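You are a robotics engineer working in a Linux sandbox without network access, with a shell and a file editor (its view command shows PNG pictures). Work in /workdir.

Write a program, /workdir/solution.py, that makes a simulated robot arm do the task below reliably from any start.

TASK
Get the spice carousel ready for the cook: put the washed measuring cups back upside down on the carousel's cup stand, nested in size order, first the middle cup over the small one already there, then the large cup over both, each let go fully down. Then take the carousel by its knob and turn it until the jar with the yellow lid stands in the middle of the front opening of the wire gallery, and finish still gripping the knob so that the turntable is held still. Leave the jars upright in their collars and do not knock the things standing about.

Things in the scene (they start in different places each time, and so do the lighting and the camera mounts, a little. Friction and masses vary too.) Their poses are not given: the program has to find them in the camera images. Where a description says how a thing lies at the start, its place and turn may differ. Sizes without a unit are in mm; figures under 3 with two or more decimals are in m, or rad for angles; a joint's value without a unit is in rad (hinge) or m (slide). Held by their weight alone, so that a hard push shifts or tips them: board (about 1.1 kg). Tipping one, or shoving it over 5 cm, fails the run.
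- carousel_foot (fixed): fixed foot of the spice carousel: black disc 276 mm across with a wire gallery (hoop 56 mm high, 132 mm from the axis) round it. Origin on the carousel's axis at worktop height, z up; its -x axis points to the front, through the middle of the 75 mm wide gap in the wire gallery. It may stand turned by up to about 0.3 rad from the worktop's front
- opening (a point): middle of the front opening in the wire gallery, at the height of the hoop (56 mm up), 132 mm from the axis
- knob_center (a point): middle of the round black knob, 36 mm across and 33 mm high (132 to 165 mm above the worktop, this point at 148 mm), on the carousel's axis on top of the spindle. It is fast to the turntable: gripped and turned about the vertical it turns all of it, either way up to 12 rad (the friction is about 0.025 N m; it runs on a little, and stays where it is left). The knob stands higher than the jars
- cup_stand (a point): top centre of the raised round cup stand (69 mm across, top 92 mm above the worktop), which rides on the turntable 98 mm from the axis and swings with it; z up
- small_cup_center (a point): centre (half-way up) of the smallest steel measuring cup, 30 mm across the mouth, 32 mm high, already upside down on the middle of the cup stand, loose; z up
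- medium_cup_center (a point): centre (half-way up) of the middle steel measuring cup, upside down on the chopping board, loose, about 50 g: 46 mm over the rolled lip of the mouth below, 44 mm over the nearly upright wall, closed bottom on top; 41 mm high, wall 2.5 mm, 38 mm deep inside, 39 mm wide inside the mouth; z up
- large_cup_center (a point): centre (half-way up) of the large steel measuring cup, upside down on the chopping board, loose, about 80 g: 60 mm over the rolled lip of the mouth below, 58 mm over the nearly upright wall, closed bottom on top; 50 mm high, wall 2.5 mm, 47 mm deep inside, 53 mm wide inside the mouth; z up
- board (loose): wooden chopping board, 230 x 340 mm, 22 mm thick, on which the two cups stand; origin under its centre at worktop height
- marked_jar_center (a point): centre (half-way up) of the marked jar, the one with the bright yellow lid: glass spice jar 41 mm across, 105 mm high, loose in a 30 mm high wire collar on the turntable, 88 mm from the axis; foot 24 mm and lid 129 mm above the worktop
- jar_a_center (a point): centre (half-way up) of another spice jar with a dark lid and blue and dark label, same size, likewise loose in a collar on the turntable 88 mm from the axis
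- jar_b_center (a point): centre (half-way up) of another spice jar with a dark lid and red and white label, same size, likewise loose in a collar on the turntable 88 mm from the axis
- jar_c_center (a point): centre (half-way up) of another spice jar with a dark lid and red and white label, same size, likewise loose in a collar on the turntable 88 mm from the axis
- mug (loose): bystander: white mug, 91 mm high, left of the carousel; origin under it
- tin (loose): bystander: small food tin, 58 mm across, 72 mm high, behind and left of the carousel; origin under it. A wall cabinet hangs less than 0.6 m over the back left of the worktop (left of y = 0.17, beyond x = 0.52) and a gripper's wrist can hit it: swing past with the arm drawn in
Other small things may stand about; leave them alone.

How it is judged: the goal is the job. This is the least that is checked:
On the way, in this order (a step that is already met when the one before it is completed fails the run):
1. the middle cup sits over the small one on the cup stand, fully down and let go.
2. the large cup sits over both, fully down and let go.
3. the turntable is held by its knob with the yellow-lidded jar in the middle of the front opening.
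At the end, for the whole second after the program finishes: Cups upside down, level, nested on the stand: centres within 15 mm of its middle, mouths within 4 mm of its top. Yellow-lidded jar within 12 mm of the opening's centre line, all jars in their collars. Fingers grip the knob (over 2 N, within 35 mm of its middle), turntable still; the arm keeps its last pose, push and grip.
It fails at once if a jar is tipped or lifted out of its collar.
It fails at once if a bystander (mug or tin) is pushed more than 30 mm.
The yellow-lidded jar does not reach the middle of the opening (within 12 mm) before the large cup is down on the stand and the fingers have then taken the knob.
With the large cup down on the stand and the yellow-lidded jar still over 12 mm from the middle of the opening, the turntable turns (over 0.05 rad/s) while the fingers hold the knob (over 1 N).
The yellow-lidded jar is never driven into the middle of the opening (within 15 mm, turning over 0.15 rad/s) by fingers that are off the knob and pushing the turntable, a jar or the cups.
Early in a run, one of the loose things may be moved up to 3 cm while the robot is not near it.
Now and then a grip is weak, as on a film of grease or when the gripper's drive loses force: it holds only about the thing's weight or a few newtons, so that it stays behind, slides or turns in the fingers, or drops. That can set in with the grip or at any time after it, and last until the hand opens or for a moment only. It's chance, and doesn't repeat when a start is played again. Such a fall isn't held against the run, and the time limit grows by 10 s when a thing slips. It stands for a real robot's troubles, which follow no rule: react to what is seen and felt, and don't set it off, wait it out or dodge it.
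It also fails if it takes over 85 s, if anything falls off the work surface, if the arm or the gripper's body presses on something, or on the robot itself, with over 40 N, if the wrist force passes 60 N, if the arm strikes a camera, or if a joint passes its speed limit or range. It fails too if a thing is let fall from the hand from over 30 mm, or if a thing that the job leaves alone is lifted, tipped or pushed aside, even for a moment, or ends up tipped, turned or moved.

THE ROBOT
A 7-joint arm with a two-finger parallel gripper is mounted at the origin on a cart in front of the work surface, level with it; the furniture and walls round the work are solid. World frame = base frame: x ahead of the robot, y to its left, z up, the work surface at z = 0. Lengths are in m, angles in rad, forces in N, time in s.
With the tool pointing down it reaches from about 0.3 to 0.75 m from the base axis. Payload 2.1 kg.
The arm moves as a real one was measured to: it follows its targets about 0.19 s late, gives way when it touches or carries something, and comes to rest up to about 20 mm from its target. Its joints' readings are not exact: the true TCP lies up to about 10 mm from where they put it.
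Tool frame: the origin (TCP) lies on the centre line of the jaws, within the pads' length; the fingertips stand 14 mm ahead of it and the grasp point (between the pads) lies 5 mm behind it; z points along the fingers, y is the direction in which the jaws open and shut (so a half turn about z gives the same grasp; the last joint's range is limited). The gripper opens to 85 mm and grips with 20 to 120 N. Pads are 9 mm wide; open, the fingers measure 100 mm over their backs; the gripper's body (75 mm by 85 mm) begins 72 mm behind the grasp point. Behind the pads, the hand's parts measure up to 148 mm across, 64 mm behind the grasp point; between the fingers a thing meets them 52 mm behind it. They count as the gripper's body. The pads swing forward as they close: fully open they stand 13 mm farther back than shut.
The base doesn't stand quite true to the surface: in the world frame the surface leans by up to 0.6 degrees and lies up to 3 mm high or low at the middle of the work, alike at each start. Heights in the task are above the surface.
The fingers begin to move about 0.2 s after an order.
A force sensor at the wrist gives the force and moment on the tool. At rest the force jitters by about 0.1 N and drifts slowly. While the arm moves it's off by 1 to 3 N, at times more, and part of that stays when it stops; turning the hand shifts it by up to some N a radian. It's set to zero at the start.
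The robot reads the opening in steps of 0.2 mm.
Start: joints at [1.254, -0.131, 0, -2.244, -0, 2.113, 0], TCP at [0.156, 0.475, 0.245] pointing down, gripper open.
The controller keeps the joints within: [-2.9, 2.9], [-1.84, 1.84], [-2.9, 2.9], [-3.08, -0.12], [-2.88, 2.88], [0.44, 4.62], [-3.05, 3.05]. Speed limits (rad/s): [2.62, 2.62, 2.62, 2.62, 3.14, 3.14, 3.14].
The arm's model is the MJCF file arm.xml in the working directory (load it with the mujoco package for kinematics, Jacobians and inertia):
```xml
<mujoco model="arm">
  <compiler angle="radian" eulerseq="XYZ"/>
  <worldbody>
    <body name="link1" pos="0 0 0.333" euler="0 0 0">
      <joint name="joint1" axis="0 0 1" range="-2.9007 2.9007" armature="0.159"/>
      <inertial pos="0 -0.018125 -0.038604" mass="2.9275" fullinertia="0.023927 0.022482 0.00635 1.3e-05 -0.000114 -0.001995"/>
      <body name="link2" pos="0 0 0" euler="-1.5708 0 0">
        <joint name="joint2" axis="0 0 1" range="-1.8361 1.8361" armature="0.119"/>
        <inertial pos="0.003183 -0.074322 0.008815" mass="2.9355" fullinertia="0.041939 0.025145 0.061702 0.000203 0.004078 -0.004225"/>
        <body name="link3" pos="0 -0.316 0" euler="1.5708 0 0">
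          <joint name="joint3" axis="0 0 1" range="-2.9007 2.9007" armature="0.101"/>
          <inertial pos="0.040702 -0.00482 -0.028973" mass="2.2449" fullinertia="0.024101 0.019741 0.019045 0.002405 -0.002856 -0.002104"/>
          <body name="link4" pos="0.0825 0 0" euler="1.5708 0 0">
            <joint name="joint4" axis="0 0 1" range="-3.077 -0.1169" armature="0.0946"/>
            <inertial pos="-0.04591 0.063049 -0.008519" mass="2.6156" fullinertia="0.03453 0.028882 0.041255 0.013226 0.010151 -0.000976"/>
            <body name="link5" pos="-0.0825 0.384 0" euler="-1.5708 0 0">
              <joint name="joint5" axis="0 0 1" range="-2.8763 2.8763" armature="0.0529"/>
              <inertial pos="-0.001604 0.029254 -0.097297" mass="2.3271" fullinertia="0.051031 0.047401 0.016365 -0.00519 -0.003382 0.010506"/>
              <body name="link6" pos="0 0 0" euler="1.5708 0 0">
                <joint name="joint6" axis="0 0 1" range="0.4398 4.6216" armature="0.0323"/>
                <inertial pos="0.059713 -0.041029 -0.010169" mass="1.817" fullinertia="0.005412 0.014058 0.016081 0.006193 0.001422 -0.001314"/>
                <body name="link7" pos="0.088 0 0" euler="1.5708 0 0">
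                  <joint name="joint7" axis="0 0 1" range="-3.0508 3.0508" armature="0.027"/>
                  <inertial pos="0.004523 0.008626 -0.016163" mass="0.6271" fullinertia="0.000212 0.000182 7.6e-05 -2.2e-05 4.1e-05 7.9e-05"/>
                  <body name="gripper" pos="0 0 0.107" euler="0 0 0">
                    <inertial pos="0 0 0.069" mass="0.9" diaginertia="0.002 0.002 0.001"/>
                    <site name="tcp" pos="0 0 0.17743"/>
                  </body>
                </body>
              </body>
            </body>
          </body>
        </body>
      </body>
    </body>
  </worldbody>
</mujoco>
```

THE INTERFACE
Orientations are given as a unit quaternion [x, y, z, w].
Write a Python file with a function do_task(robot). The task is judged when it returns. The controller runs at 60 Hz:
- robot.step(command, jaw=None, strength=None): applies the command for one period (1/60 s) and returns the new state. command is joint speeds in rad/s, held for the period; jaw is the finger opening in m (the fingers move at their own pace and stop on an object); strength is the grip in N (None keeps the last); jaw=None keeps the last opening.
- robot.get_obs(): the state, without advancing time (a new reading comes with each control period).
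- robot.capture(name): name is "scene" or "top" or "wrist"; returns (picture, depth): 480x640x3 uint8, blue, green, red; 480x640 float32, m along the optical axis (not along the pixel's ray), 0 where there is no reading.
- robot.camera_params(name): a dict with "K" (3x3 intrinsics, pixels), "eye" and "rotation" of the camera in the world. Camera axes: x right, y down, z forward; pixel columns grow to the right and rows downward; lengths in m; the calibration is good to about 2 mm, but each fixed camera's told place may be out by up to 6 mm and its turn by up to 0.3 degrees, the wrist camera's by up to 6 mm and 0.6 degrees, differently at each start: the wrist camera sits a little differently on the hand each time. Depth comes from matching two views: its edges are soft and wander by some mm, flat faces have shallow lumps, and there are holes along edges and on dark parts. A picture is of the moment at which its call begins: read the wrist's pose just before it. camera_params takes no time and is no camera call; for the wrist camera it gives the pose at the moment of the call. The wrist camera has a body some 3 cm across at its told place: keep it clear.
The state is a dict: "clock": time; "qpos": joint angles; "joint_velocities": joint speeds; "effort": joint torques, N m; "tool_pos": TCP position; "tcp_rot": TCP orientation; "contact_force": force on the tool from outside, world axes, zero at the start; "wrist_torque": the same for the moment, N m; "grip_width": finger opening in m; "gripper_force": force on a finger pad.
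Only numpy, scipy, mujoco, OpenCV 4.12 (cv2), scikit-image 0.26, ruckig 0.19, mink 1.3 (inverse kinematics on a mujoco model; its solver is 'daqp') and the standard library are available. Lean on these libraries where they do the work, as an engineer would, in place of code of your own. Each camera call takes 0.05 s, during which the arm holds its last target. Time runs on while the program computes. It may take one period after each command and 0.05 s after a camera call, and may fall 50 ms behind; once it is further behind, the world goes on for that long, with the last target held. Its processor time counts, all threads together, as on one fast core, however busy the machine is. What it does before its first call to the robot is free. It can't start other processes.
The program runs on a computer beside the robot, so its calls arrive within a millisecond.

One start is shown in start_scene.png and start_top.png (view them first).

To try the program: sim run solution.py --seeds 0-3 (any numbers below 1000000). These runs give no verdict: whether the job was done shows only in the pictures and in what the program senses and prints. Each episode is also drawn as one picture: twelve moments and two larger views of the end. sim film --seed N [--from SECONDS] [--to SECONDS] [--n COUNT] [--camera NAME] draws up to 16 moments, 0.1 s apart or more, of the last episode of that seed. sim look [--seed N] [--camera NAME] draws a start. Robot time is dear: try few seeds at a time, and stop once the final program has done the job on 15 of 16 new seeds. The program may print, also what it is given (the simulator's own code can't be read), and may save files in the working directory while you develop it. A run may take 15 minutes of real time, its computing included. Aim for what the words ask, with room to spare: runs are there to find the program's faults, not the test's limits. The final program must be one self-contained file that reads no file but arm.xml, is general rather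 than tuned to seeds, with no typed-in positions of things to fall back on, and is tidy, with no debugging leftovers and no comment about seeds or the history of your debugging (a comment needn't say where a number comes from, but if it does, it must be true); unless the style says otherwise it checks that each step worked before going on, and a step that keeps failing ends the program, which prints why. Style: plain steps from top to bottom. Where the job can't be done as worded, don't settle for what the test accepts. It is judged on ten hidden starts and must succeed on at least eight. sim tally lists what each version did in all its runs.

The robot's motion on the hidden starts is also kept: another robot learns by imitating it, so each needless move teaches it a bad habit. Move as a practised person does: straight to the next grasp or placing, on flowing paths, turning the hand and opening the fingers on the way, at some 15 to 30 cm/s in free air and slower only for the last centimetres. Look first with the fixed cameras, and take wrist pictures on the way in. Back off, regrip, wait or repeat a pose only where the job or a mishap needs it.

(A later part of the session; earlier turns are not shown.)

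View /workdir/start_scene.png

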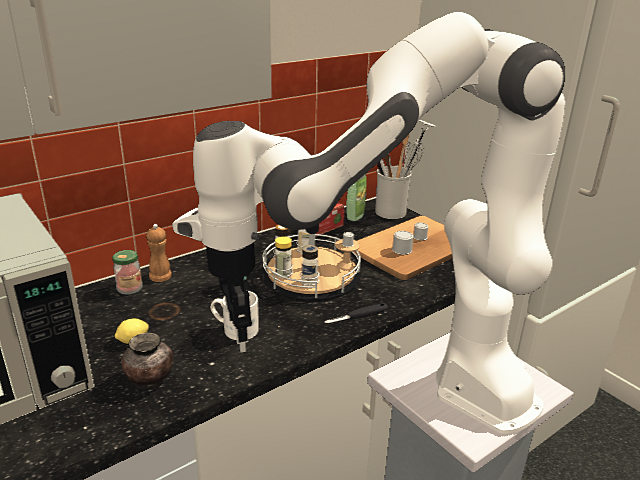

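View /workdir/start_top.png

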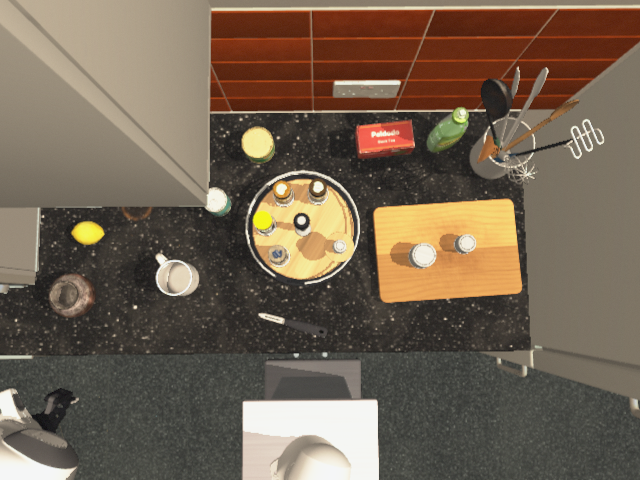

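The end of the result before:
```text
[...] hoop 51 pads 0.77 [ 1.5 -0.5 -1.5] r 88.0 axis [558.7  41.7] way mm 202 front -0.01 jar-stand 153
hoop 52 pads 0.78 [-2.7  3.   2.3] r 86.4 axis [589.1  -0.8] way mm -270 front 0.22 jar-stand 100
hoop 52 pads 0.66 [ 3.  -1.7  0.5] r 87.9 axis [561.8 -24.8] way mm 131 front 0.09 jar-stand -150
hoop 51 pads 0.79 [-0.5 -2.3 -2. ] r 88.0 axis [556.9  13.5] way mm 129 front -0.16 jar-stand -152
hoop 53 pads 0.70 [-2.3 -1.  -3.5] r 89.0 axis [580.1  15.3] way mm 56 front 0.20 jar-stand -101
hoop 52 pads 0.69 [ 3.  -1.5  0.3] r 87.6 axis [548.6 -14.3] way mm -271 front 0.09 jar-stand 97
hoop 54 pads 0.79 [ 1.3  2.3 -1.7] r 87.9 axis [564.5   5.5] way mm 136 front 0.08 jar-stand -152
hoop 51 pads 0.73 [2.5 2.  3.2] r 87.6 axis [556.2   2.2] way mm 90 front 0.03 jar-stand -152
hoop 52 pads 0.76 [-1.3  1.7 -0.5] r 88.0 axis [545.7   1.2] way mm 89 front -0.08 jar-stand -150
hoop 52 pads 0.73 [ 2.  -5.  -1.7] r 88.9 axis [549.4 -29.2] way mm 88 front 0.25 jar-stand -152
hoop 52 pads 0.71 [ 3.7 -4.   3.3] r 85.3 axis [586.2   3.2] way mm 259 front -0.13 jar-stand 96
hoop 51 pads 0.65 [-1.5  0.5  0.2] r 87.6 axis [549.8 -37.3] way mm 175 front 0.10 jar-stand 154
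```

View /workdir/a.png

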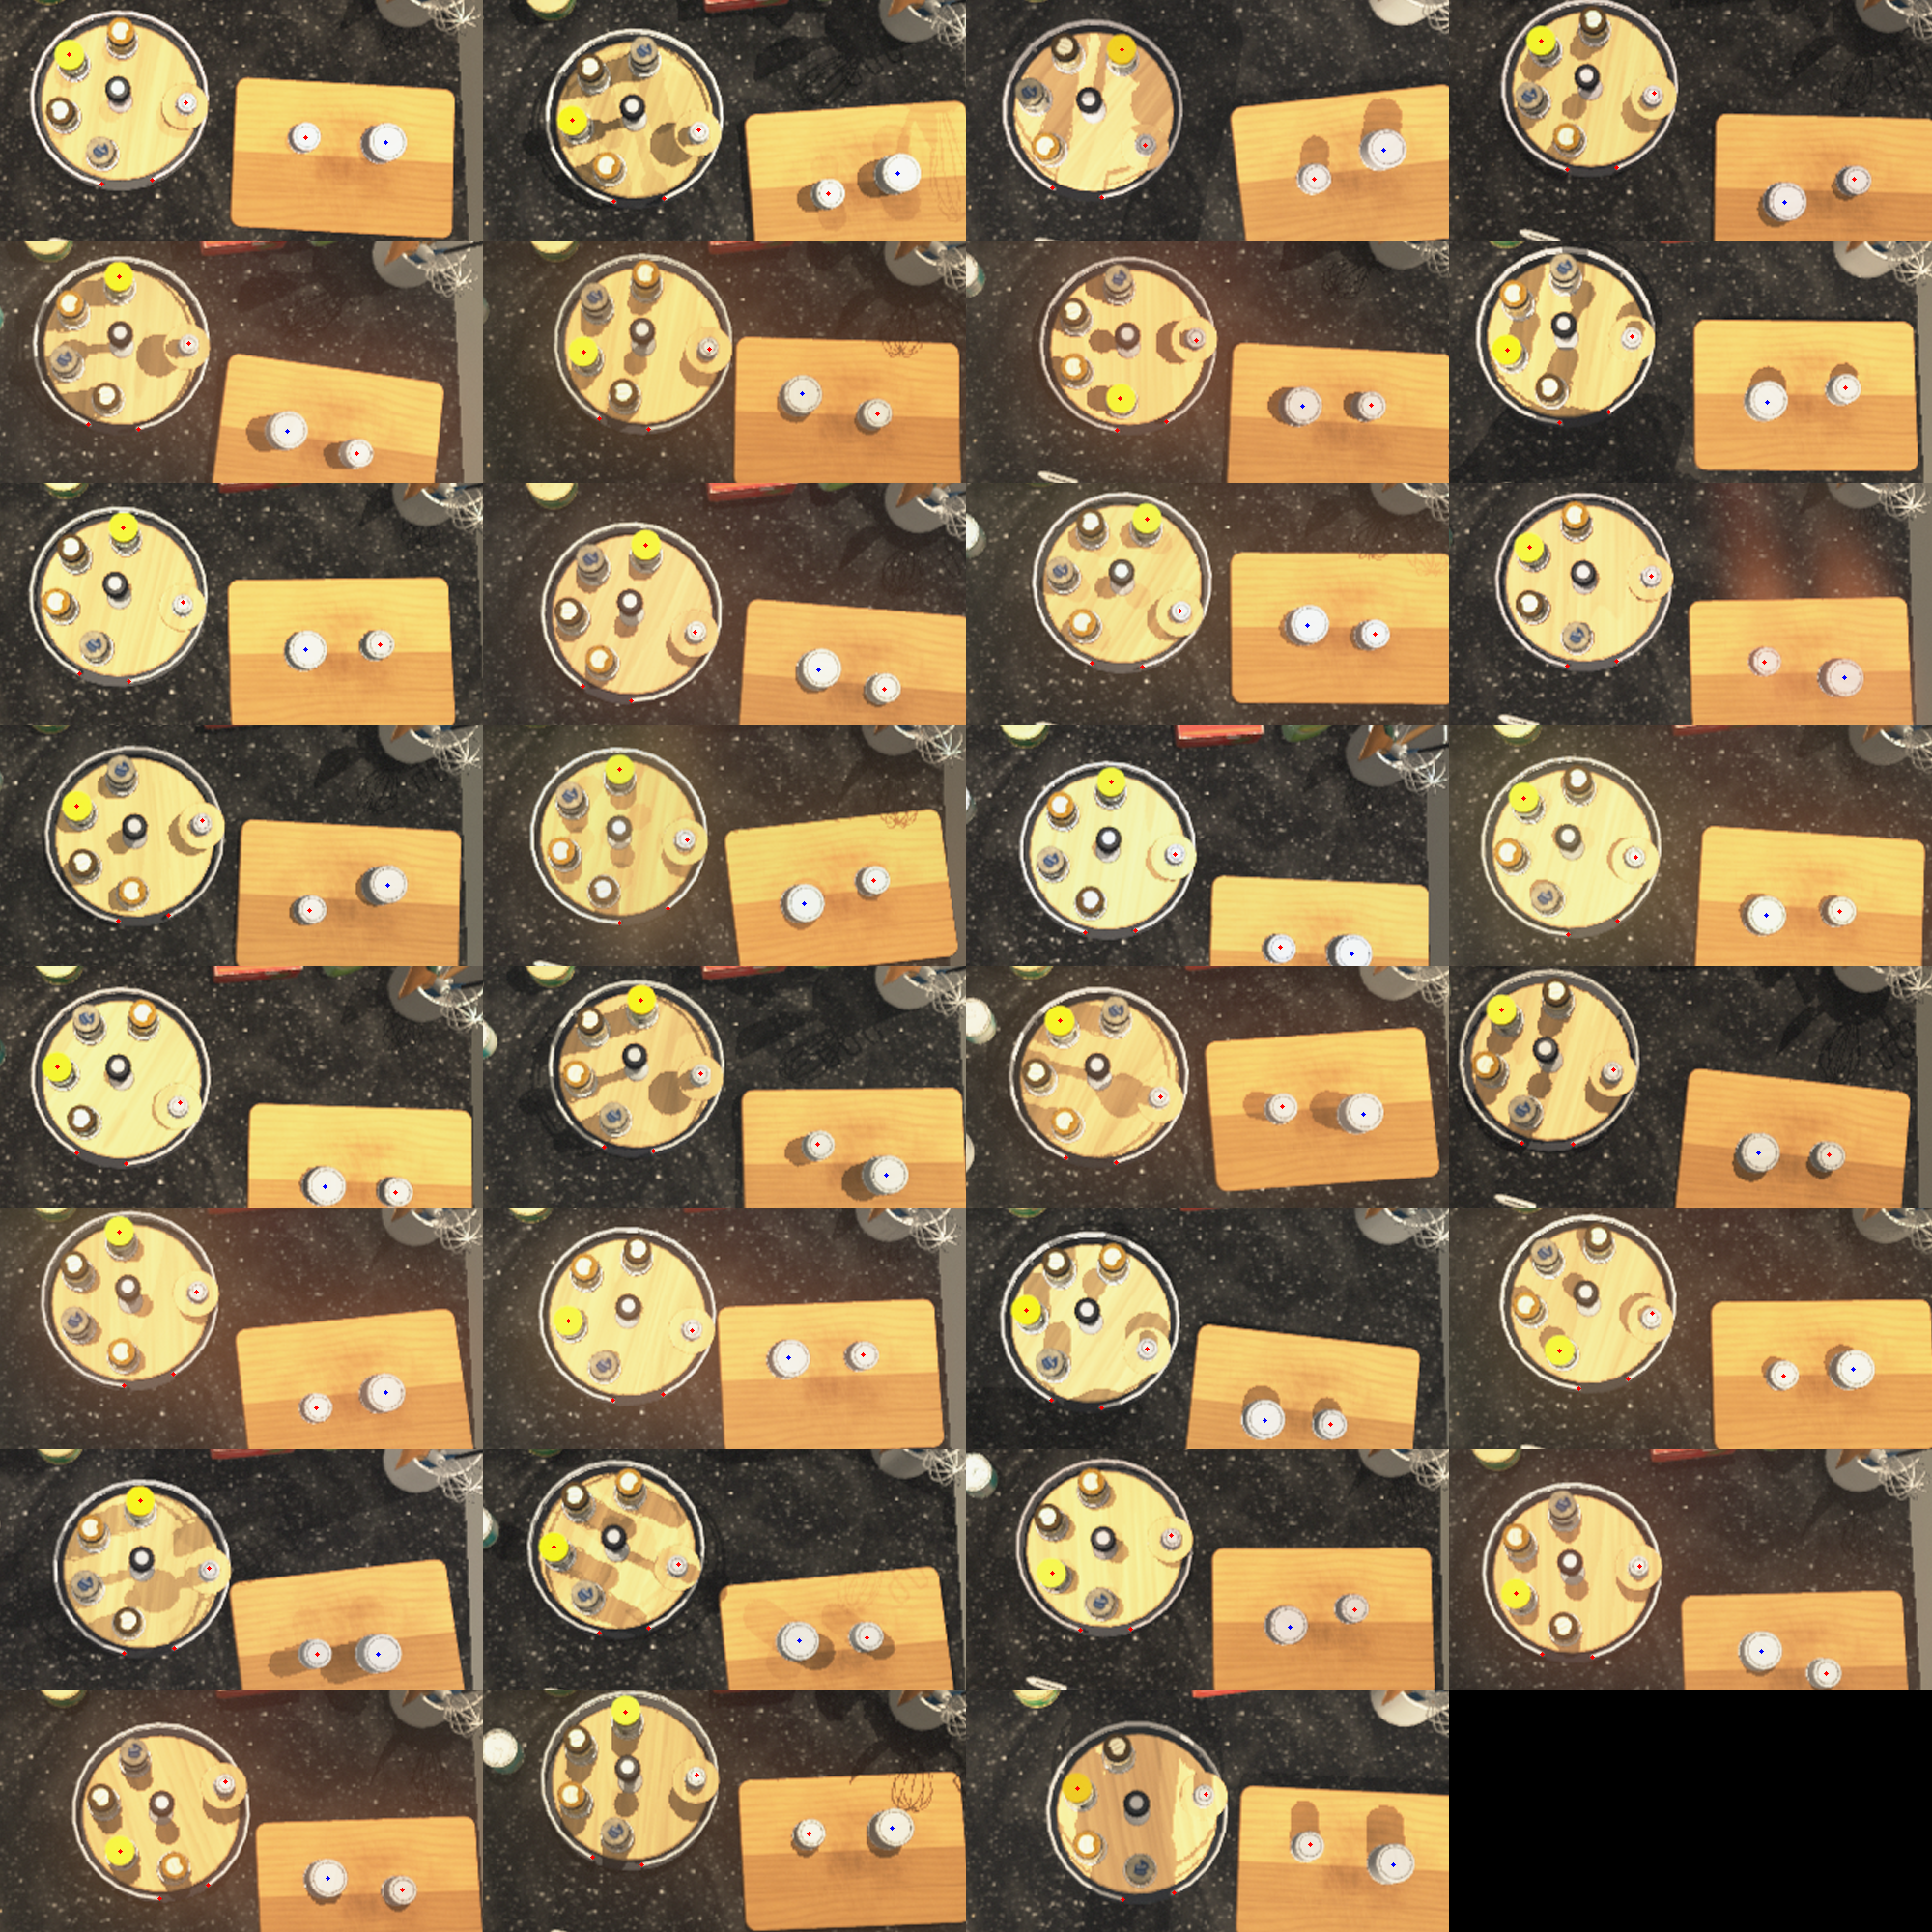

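```bash
cd /workdir; (sim run solution.py --seeds 111; sim run solution.py --seeds 300-315) | tee o.txt | grep -v -e printed: -e drawn | sed 's/peaks (forces.*limit)//' | cut -c1-130; sim tally | tail -8; python - <<'E'
import re,cv2,numpy as np
F=re.findall(r'picture: (\S+)',open('o.txt').read())[1:]
I=[cv2.imread(f) for f in F]
for nm,sl in(('a',np.s_[675:,:600]),('b',np.s_[760:1030,720:1140])):
    ims=[cv2.resize(i[sl],(480,340),interpolation=cv2.INTER_AREA) for i in I]
    cv2.imwrite(nm+'.png',np.vstack([np.hstack(ims[i:i+4]) for i in range(0,16,4)]))
E
grep -n "print(" solution.py; awk 'length>110' solution.py; wc -l solution.py
```

View /workdir/a.png

```text
seed 111: ran (22.85 s)
  : {'wrist_N': 7.48, 'joint_speed': 0.41}
    Done: cups nested, knob held, jar 1.8 mm from the middle of the opening.
1 run
seed 300: ran (23.07 s, 0.07 s of it while the program computed)
  : {'wrist_N': 10.76, 'joint_speed': 0.41}
    Done: cups nested, knob held, jar 0.4 mm from the middle of the opening.
seed 301: ran (26.35 s, 0.07 s of it while the program computed)
  : {'wrist_N': 8.37, 'joint_speed': 0.42}
    Done: cups nested, knob held, jar 0.6 mm from the middle of the opening.
seed 302: ran (26.88 s, 0.1 s of it while the program computed)
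  : {'wrist_N': 7.06, 'joint_speed': 0.34}
    middle cup: it slipped in the fingers
    Done: cups nested, knob held, jar 0.0 mm from the middle of the opening.
seed 303: ran (22.26 s, 0.06 s of it while the program computed)
  : {'wrist_N': 9.56, 'joint_speed': 0.41}
    Done: cups nested, knob held, jar 0.6 mm from the middle of the opening.
seed 304: ran (22.74 s, 0.06 s of it while the program computed)
  : {'wrist_N': 9.05, 'joint_speed': 0.41}
    Done: cups nested, knob held, jar 1.1 mm from the middle of the opening.
seed 305: ran (21.42 s)
  : {'wrist_N': 7.51, 'joint_speed': 0.36}
    Done: cups nested, knob held, jar 0.1 mm from the middle of the opening.
seed 306: ran (23.06 s, 0.07 s of it while the program computed)
  : {'wrist_N': 10.72, 'joint_speed': 0.41}
    Done: cups nested, knob held, jar 0.7 mm from the middle of the opening.
seed 307: ran (23.97 s, 0.07 s of it while the program computed)
  : {'wrist_N': 9.56, 'joint_speed': 0.41}
    Done: cups nested, knob held, jar 1.6 mm from the middle of the opening.
seed 308: ran (25.52 s, 0.08 s of it while the program computed)
  : {'wrist_N': 9.23, 'joint_speed': 0.41}
    large cup: it slipped in the fingers
    Done: cups nested, knob held, jar 0.5 mm from the middle of the opening.
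seed 309: ran (22.53 s, 0.07 s of it while the program computed)
  : {'wrist_N': 9.64, 'joint_speed': 0.41}
    Done: cups nested, knob held, jar 0.4 mm from the middle of the opening.
seed 310: ran (21.52 s, 0.05 s of it while the program computed)
  : {'wrist_N': 8.97, 'joint_speed': 0.36}
    Done: cups nested, knob held, jar 0.0 mm from the middle of the opening.
seed 311: ran (23.53 s, 0.07 s of it while the program computed)
  : {'wrist_N': 8.5, 'joint_speed': 0.41}
    Done: cups nested, knob held, jar 1.1 mm from the middle of the opening.
seed 312: ran (22.47 s, 0.07 s of it while the program computed)
  : {'wrist_N': 11.59, 'joint_speed': 0.41}
    Done: cups nested, knob held, jar 0.9 mm from the middle of the opening.
seed 313: ran (23.36 s, 0.06 s of it while the program computed)
  : {'wrist_N': 7.95, 'joint_speed': 0.41}
    Done: cups nested, knob held, jar 1.0 mm from the middle of the opening.
seed 314: ran (21.73 s, 0.07 s of it while the program computed)
  : {'wrist_N': 8.94, 'joint_speed': 0.35}
    Done: cups nested, knob held, jar 0.0 mm from the middle of the opening.
seed 315: ran (23.63 s, 0.07 s of it while the program computed)
  : {'wrist_N': 10.4, 'joint_speed': 0.41}
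    Done: cups nested, knob held, jar 2.3 mm from the middle of the opening.
16 run
version 18, dev.py: 1 runs, on seeds 19; peak wrist force 12 N, highest fall 0 mm, largest shift of a thing to be left alone 0 mm
version 19, dev.py: 1 runs, on seeds 20; peak wrist force 10 N, highest fall 0 mm, largest shift of a thing to be left alone 0 mm
version 20, dev.py: 1 runs, on seeds 21; peak wrist force 17 N, highest fall 24 mm, largest shift of a thing to be left alone 0 mm
version 21, dev.py: 1 runs, on seeds 22; peak wrist force 9 N, highest fall 20 mm, largest shift of a thing to be left alone 0 mm
version 22, solution.py: 16 runs, on seeds 100-115; peak wrist force 13 N, highest fall 0 mm, largest shift of a thing to be left alone 0 mm
version 23, dev.py: 1 runs, on seeds 111; peak wrist force 0 N, highest fall 0 mm, largest shift of a thing to be left alone 0 mm
version 24, probe.py: 30 runs, on seeds 200-229; peak wrist force 0 N, highest fall 0 mm, largest shift of a thing to be left alone 0 mm
version 25, solution.py as it stands: 17 runs, on seeds 111,300-315; peak wrist force 12 N, highest fall 0 mm, largest shift of a thing to be left alone 0 mm
634:            print(f"{cup.name}: {mishap}")
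725:            print(f"turntable: {mishap}")
745:            print("Note: the yellow-lidded jar starts within 12 mm of the middle of the opening.")
757:        print(f"Done: cups nested, knob held, jar {miss * 1000:.1f} mm from the middle of the opening.")
760:        print(f"Stopped: {failure}")
760 solution.py
```

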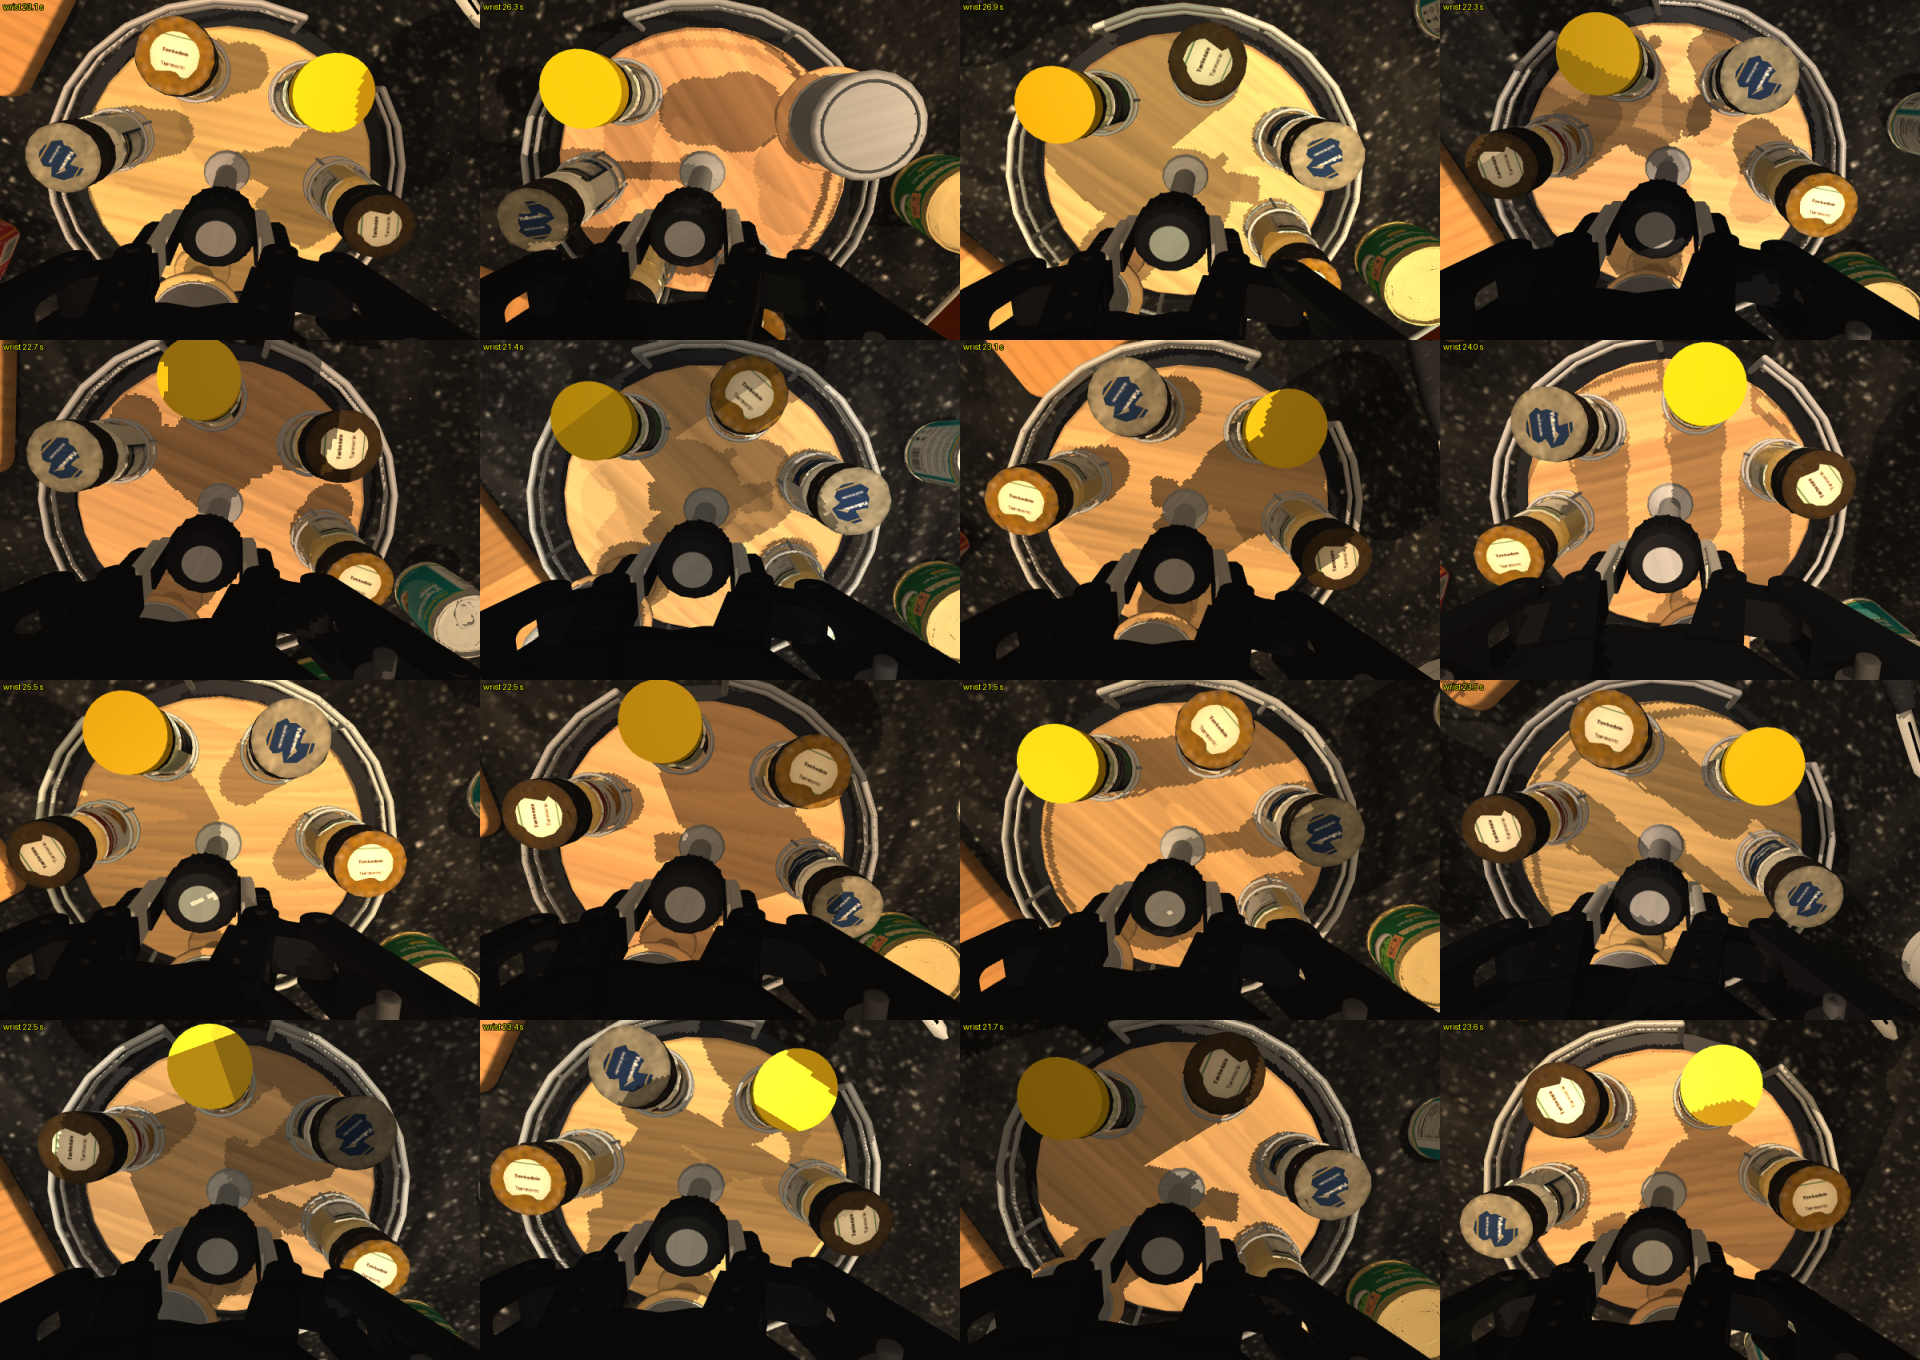

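```bash
cd /workdir; sim tally | cut -c1-170; rm -rf data dev.py probe.py __pycache__
```

```text
versions 1-13: 27 runs
version 14, dev.py: 1 runs, on seeds 12; peak wrist force 6 N, highest fall 46 mm, largest shift of a thing to be left alone 0 mm
version 15, dev.py: 1 runs, on seeds 16; peak wrist force 9 N, highest fall 86 mm, largest shift of a thing to be left alone 0 mm
version 16, dev.py: 1 runs, on seeds 17; peak wrist force 27 N, highest fall 87 mm, largest shift of a thing to be left alone 0 mm
version 17, dev.py: 1 runs, on seeds 18; peak wrist force 34 N, highest fall 39 mm, largest shift of a thing to be left alone 2 mm
version 18, dev.py: 1 runs, on seeds 19; peak wrist force 12 N, highest fall 0 mm, largest shift of a thing to be left alone 0 mm
version 19, dev.py: 1 runs, on seeds 20; peak wrist force 10 N, highest fall 0 mm, largest shift of a thing to be left alone 0 mm
version 20, dev.py: 1 runs, on seeds 21; peak wrist force 17 N, highest fall 24 mm, largest shift of a thing to be left alone 0 mm
version 21, dev.py: 1 runs, on seeds 22; peak wrist force 9 N, highest fall 20 mm, largest shift of a thing to be left alone 0 mm
version 22, solution.py: 16 runs, on seeds 100-115; peak wrist force 13 N, highest fall 0 mm, largest shift of a thing to be left alone 0 mm
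version 23, dev.py: 1 runs, on seeds 111; peak wrist force 0 N, highest fall 0 mm, largest shift of a thing to be left alone 0 mm
version 24, probe.py: 30 runs, on seeds 200-229; peak wrist force 0 N, highest fall 0 mm, largest shift of a thing to be left alone 0 mm
version 25, solution.py as it stands: 17 runs, on seeds 111,300-315; peak wrist force 12 N, highest fall 0 mm, largest shift of a thing to be left alone 0 mm
```

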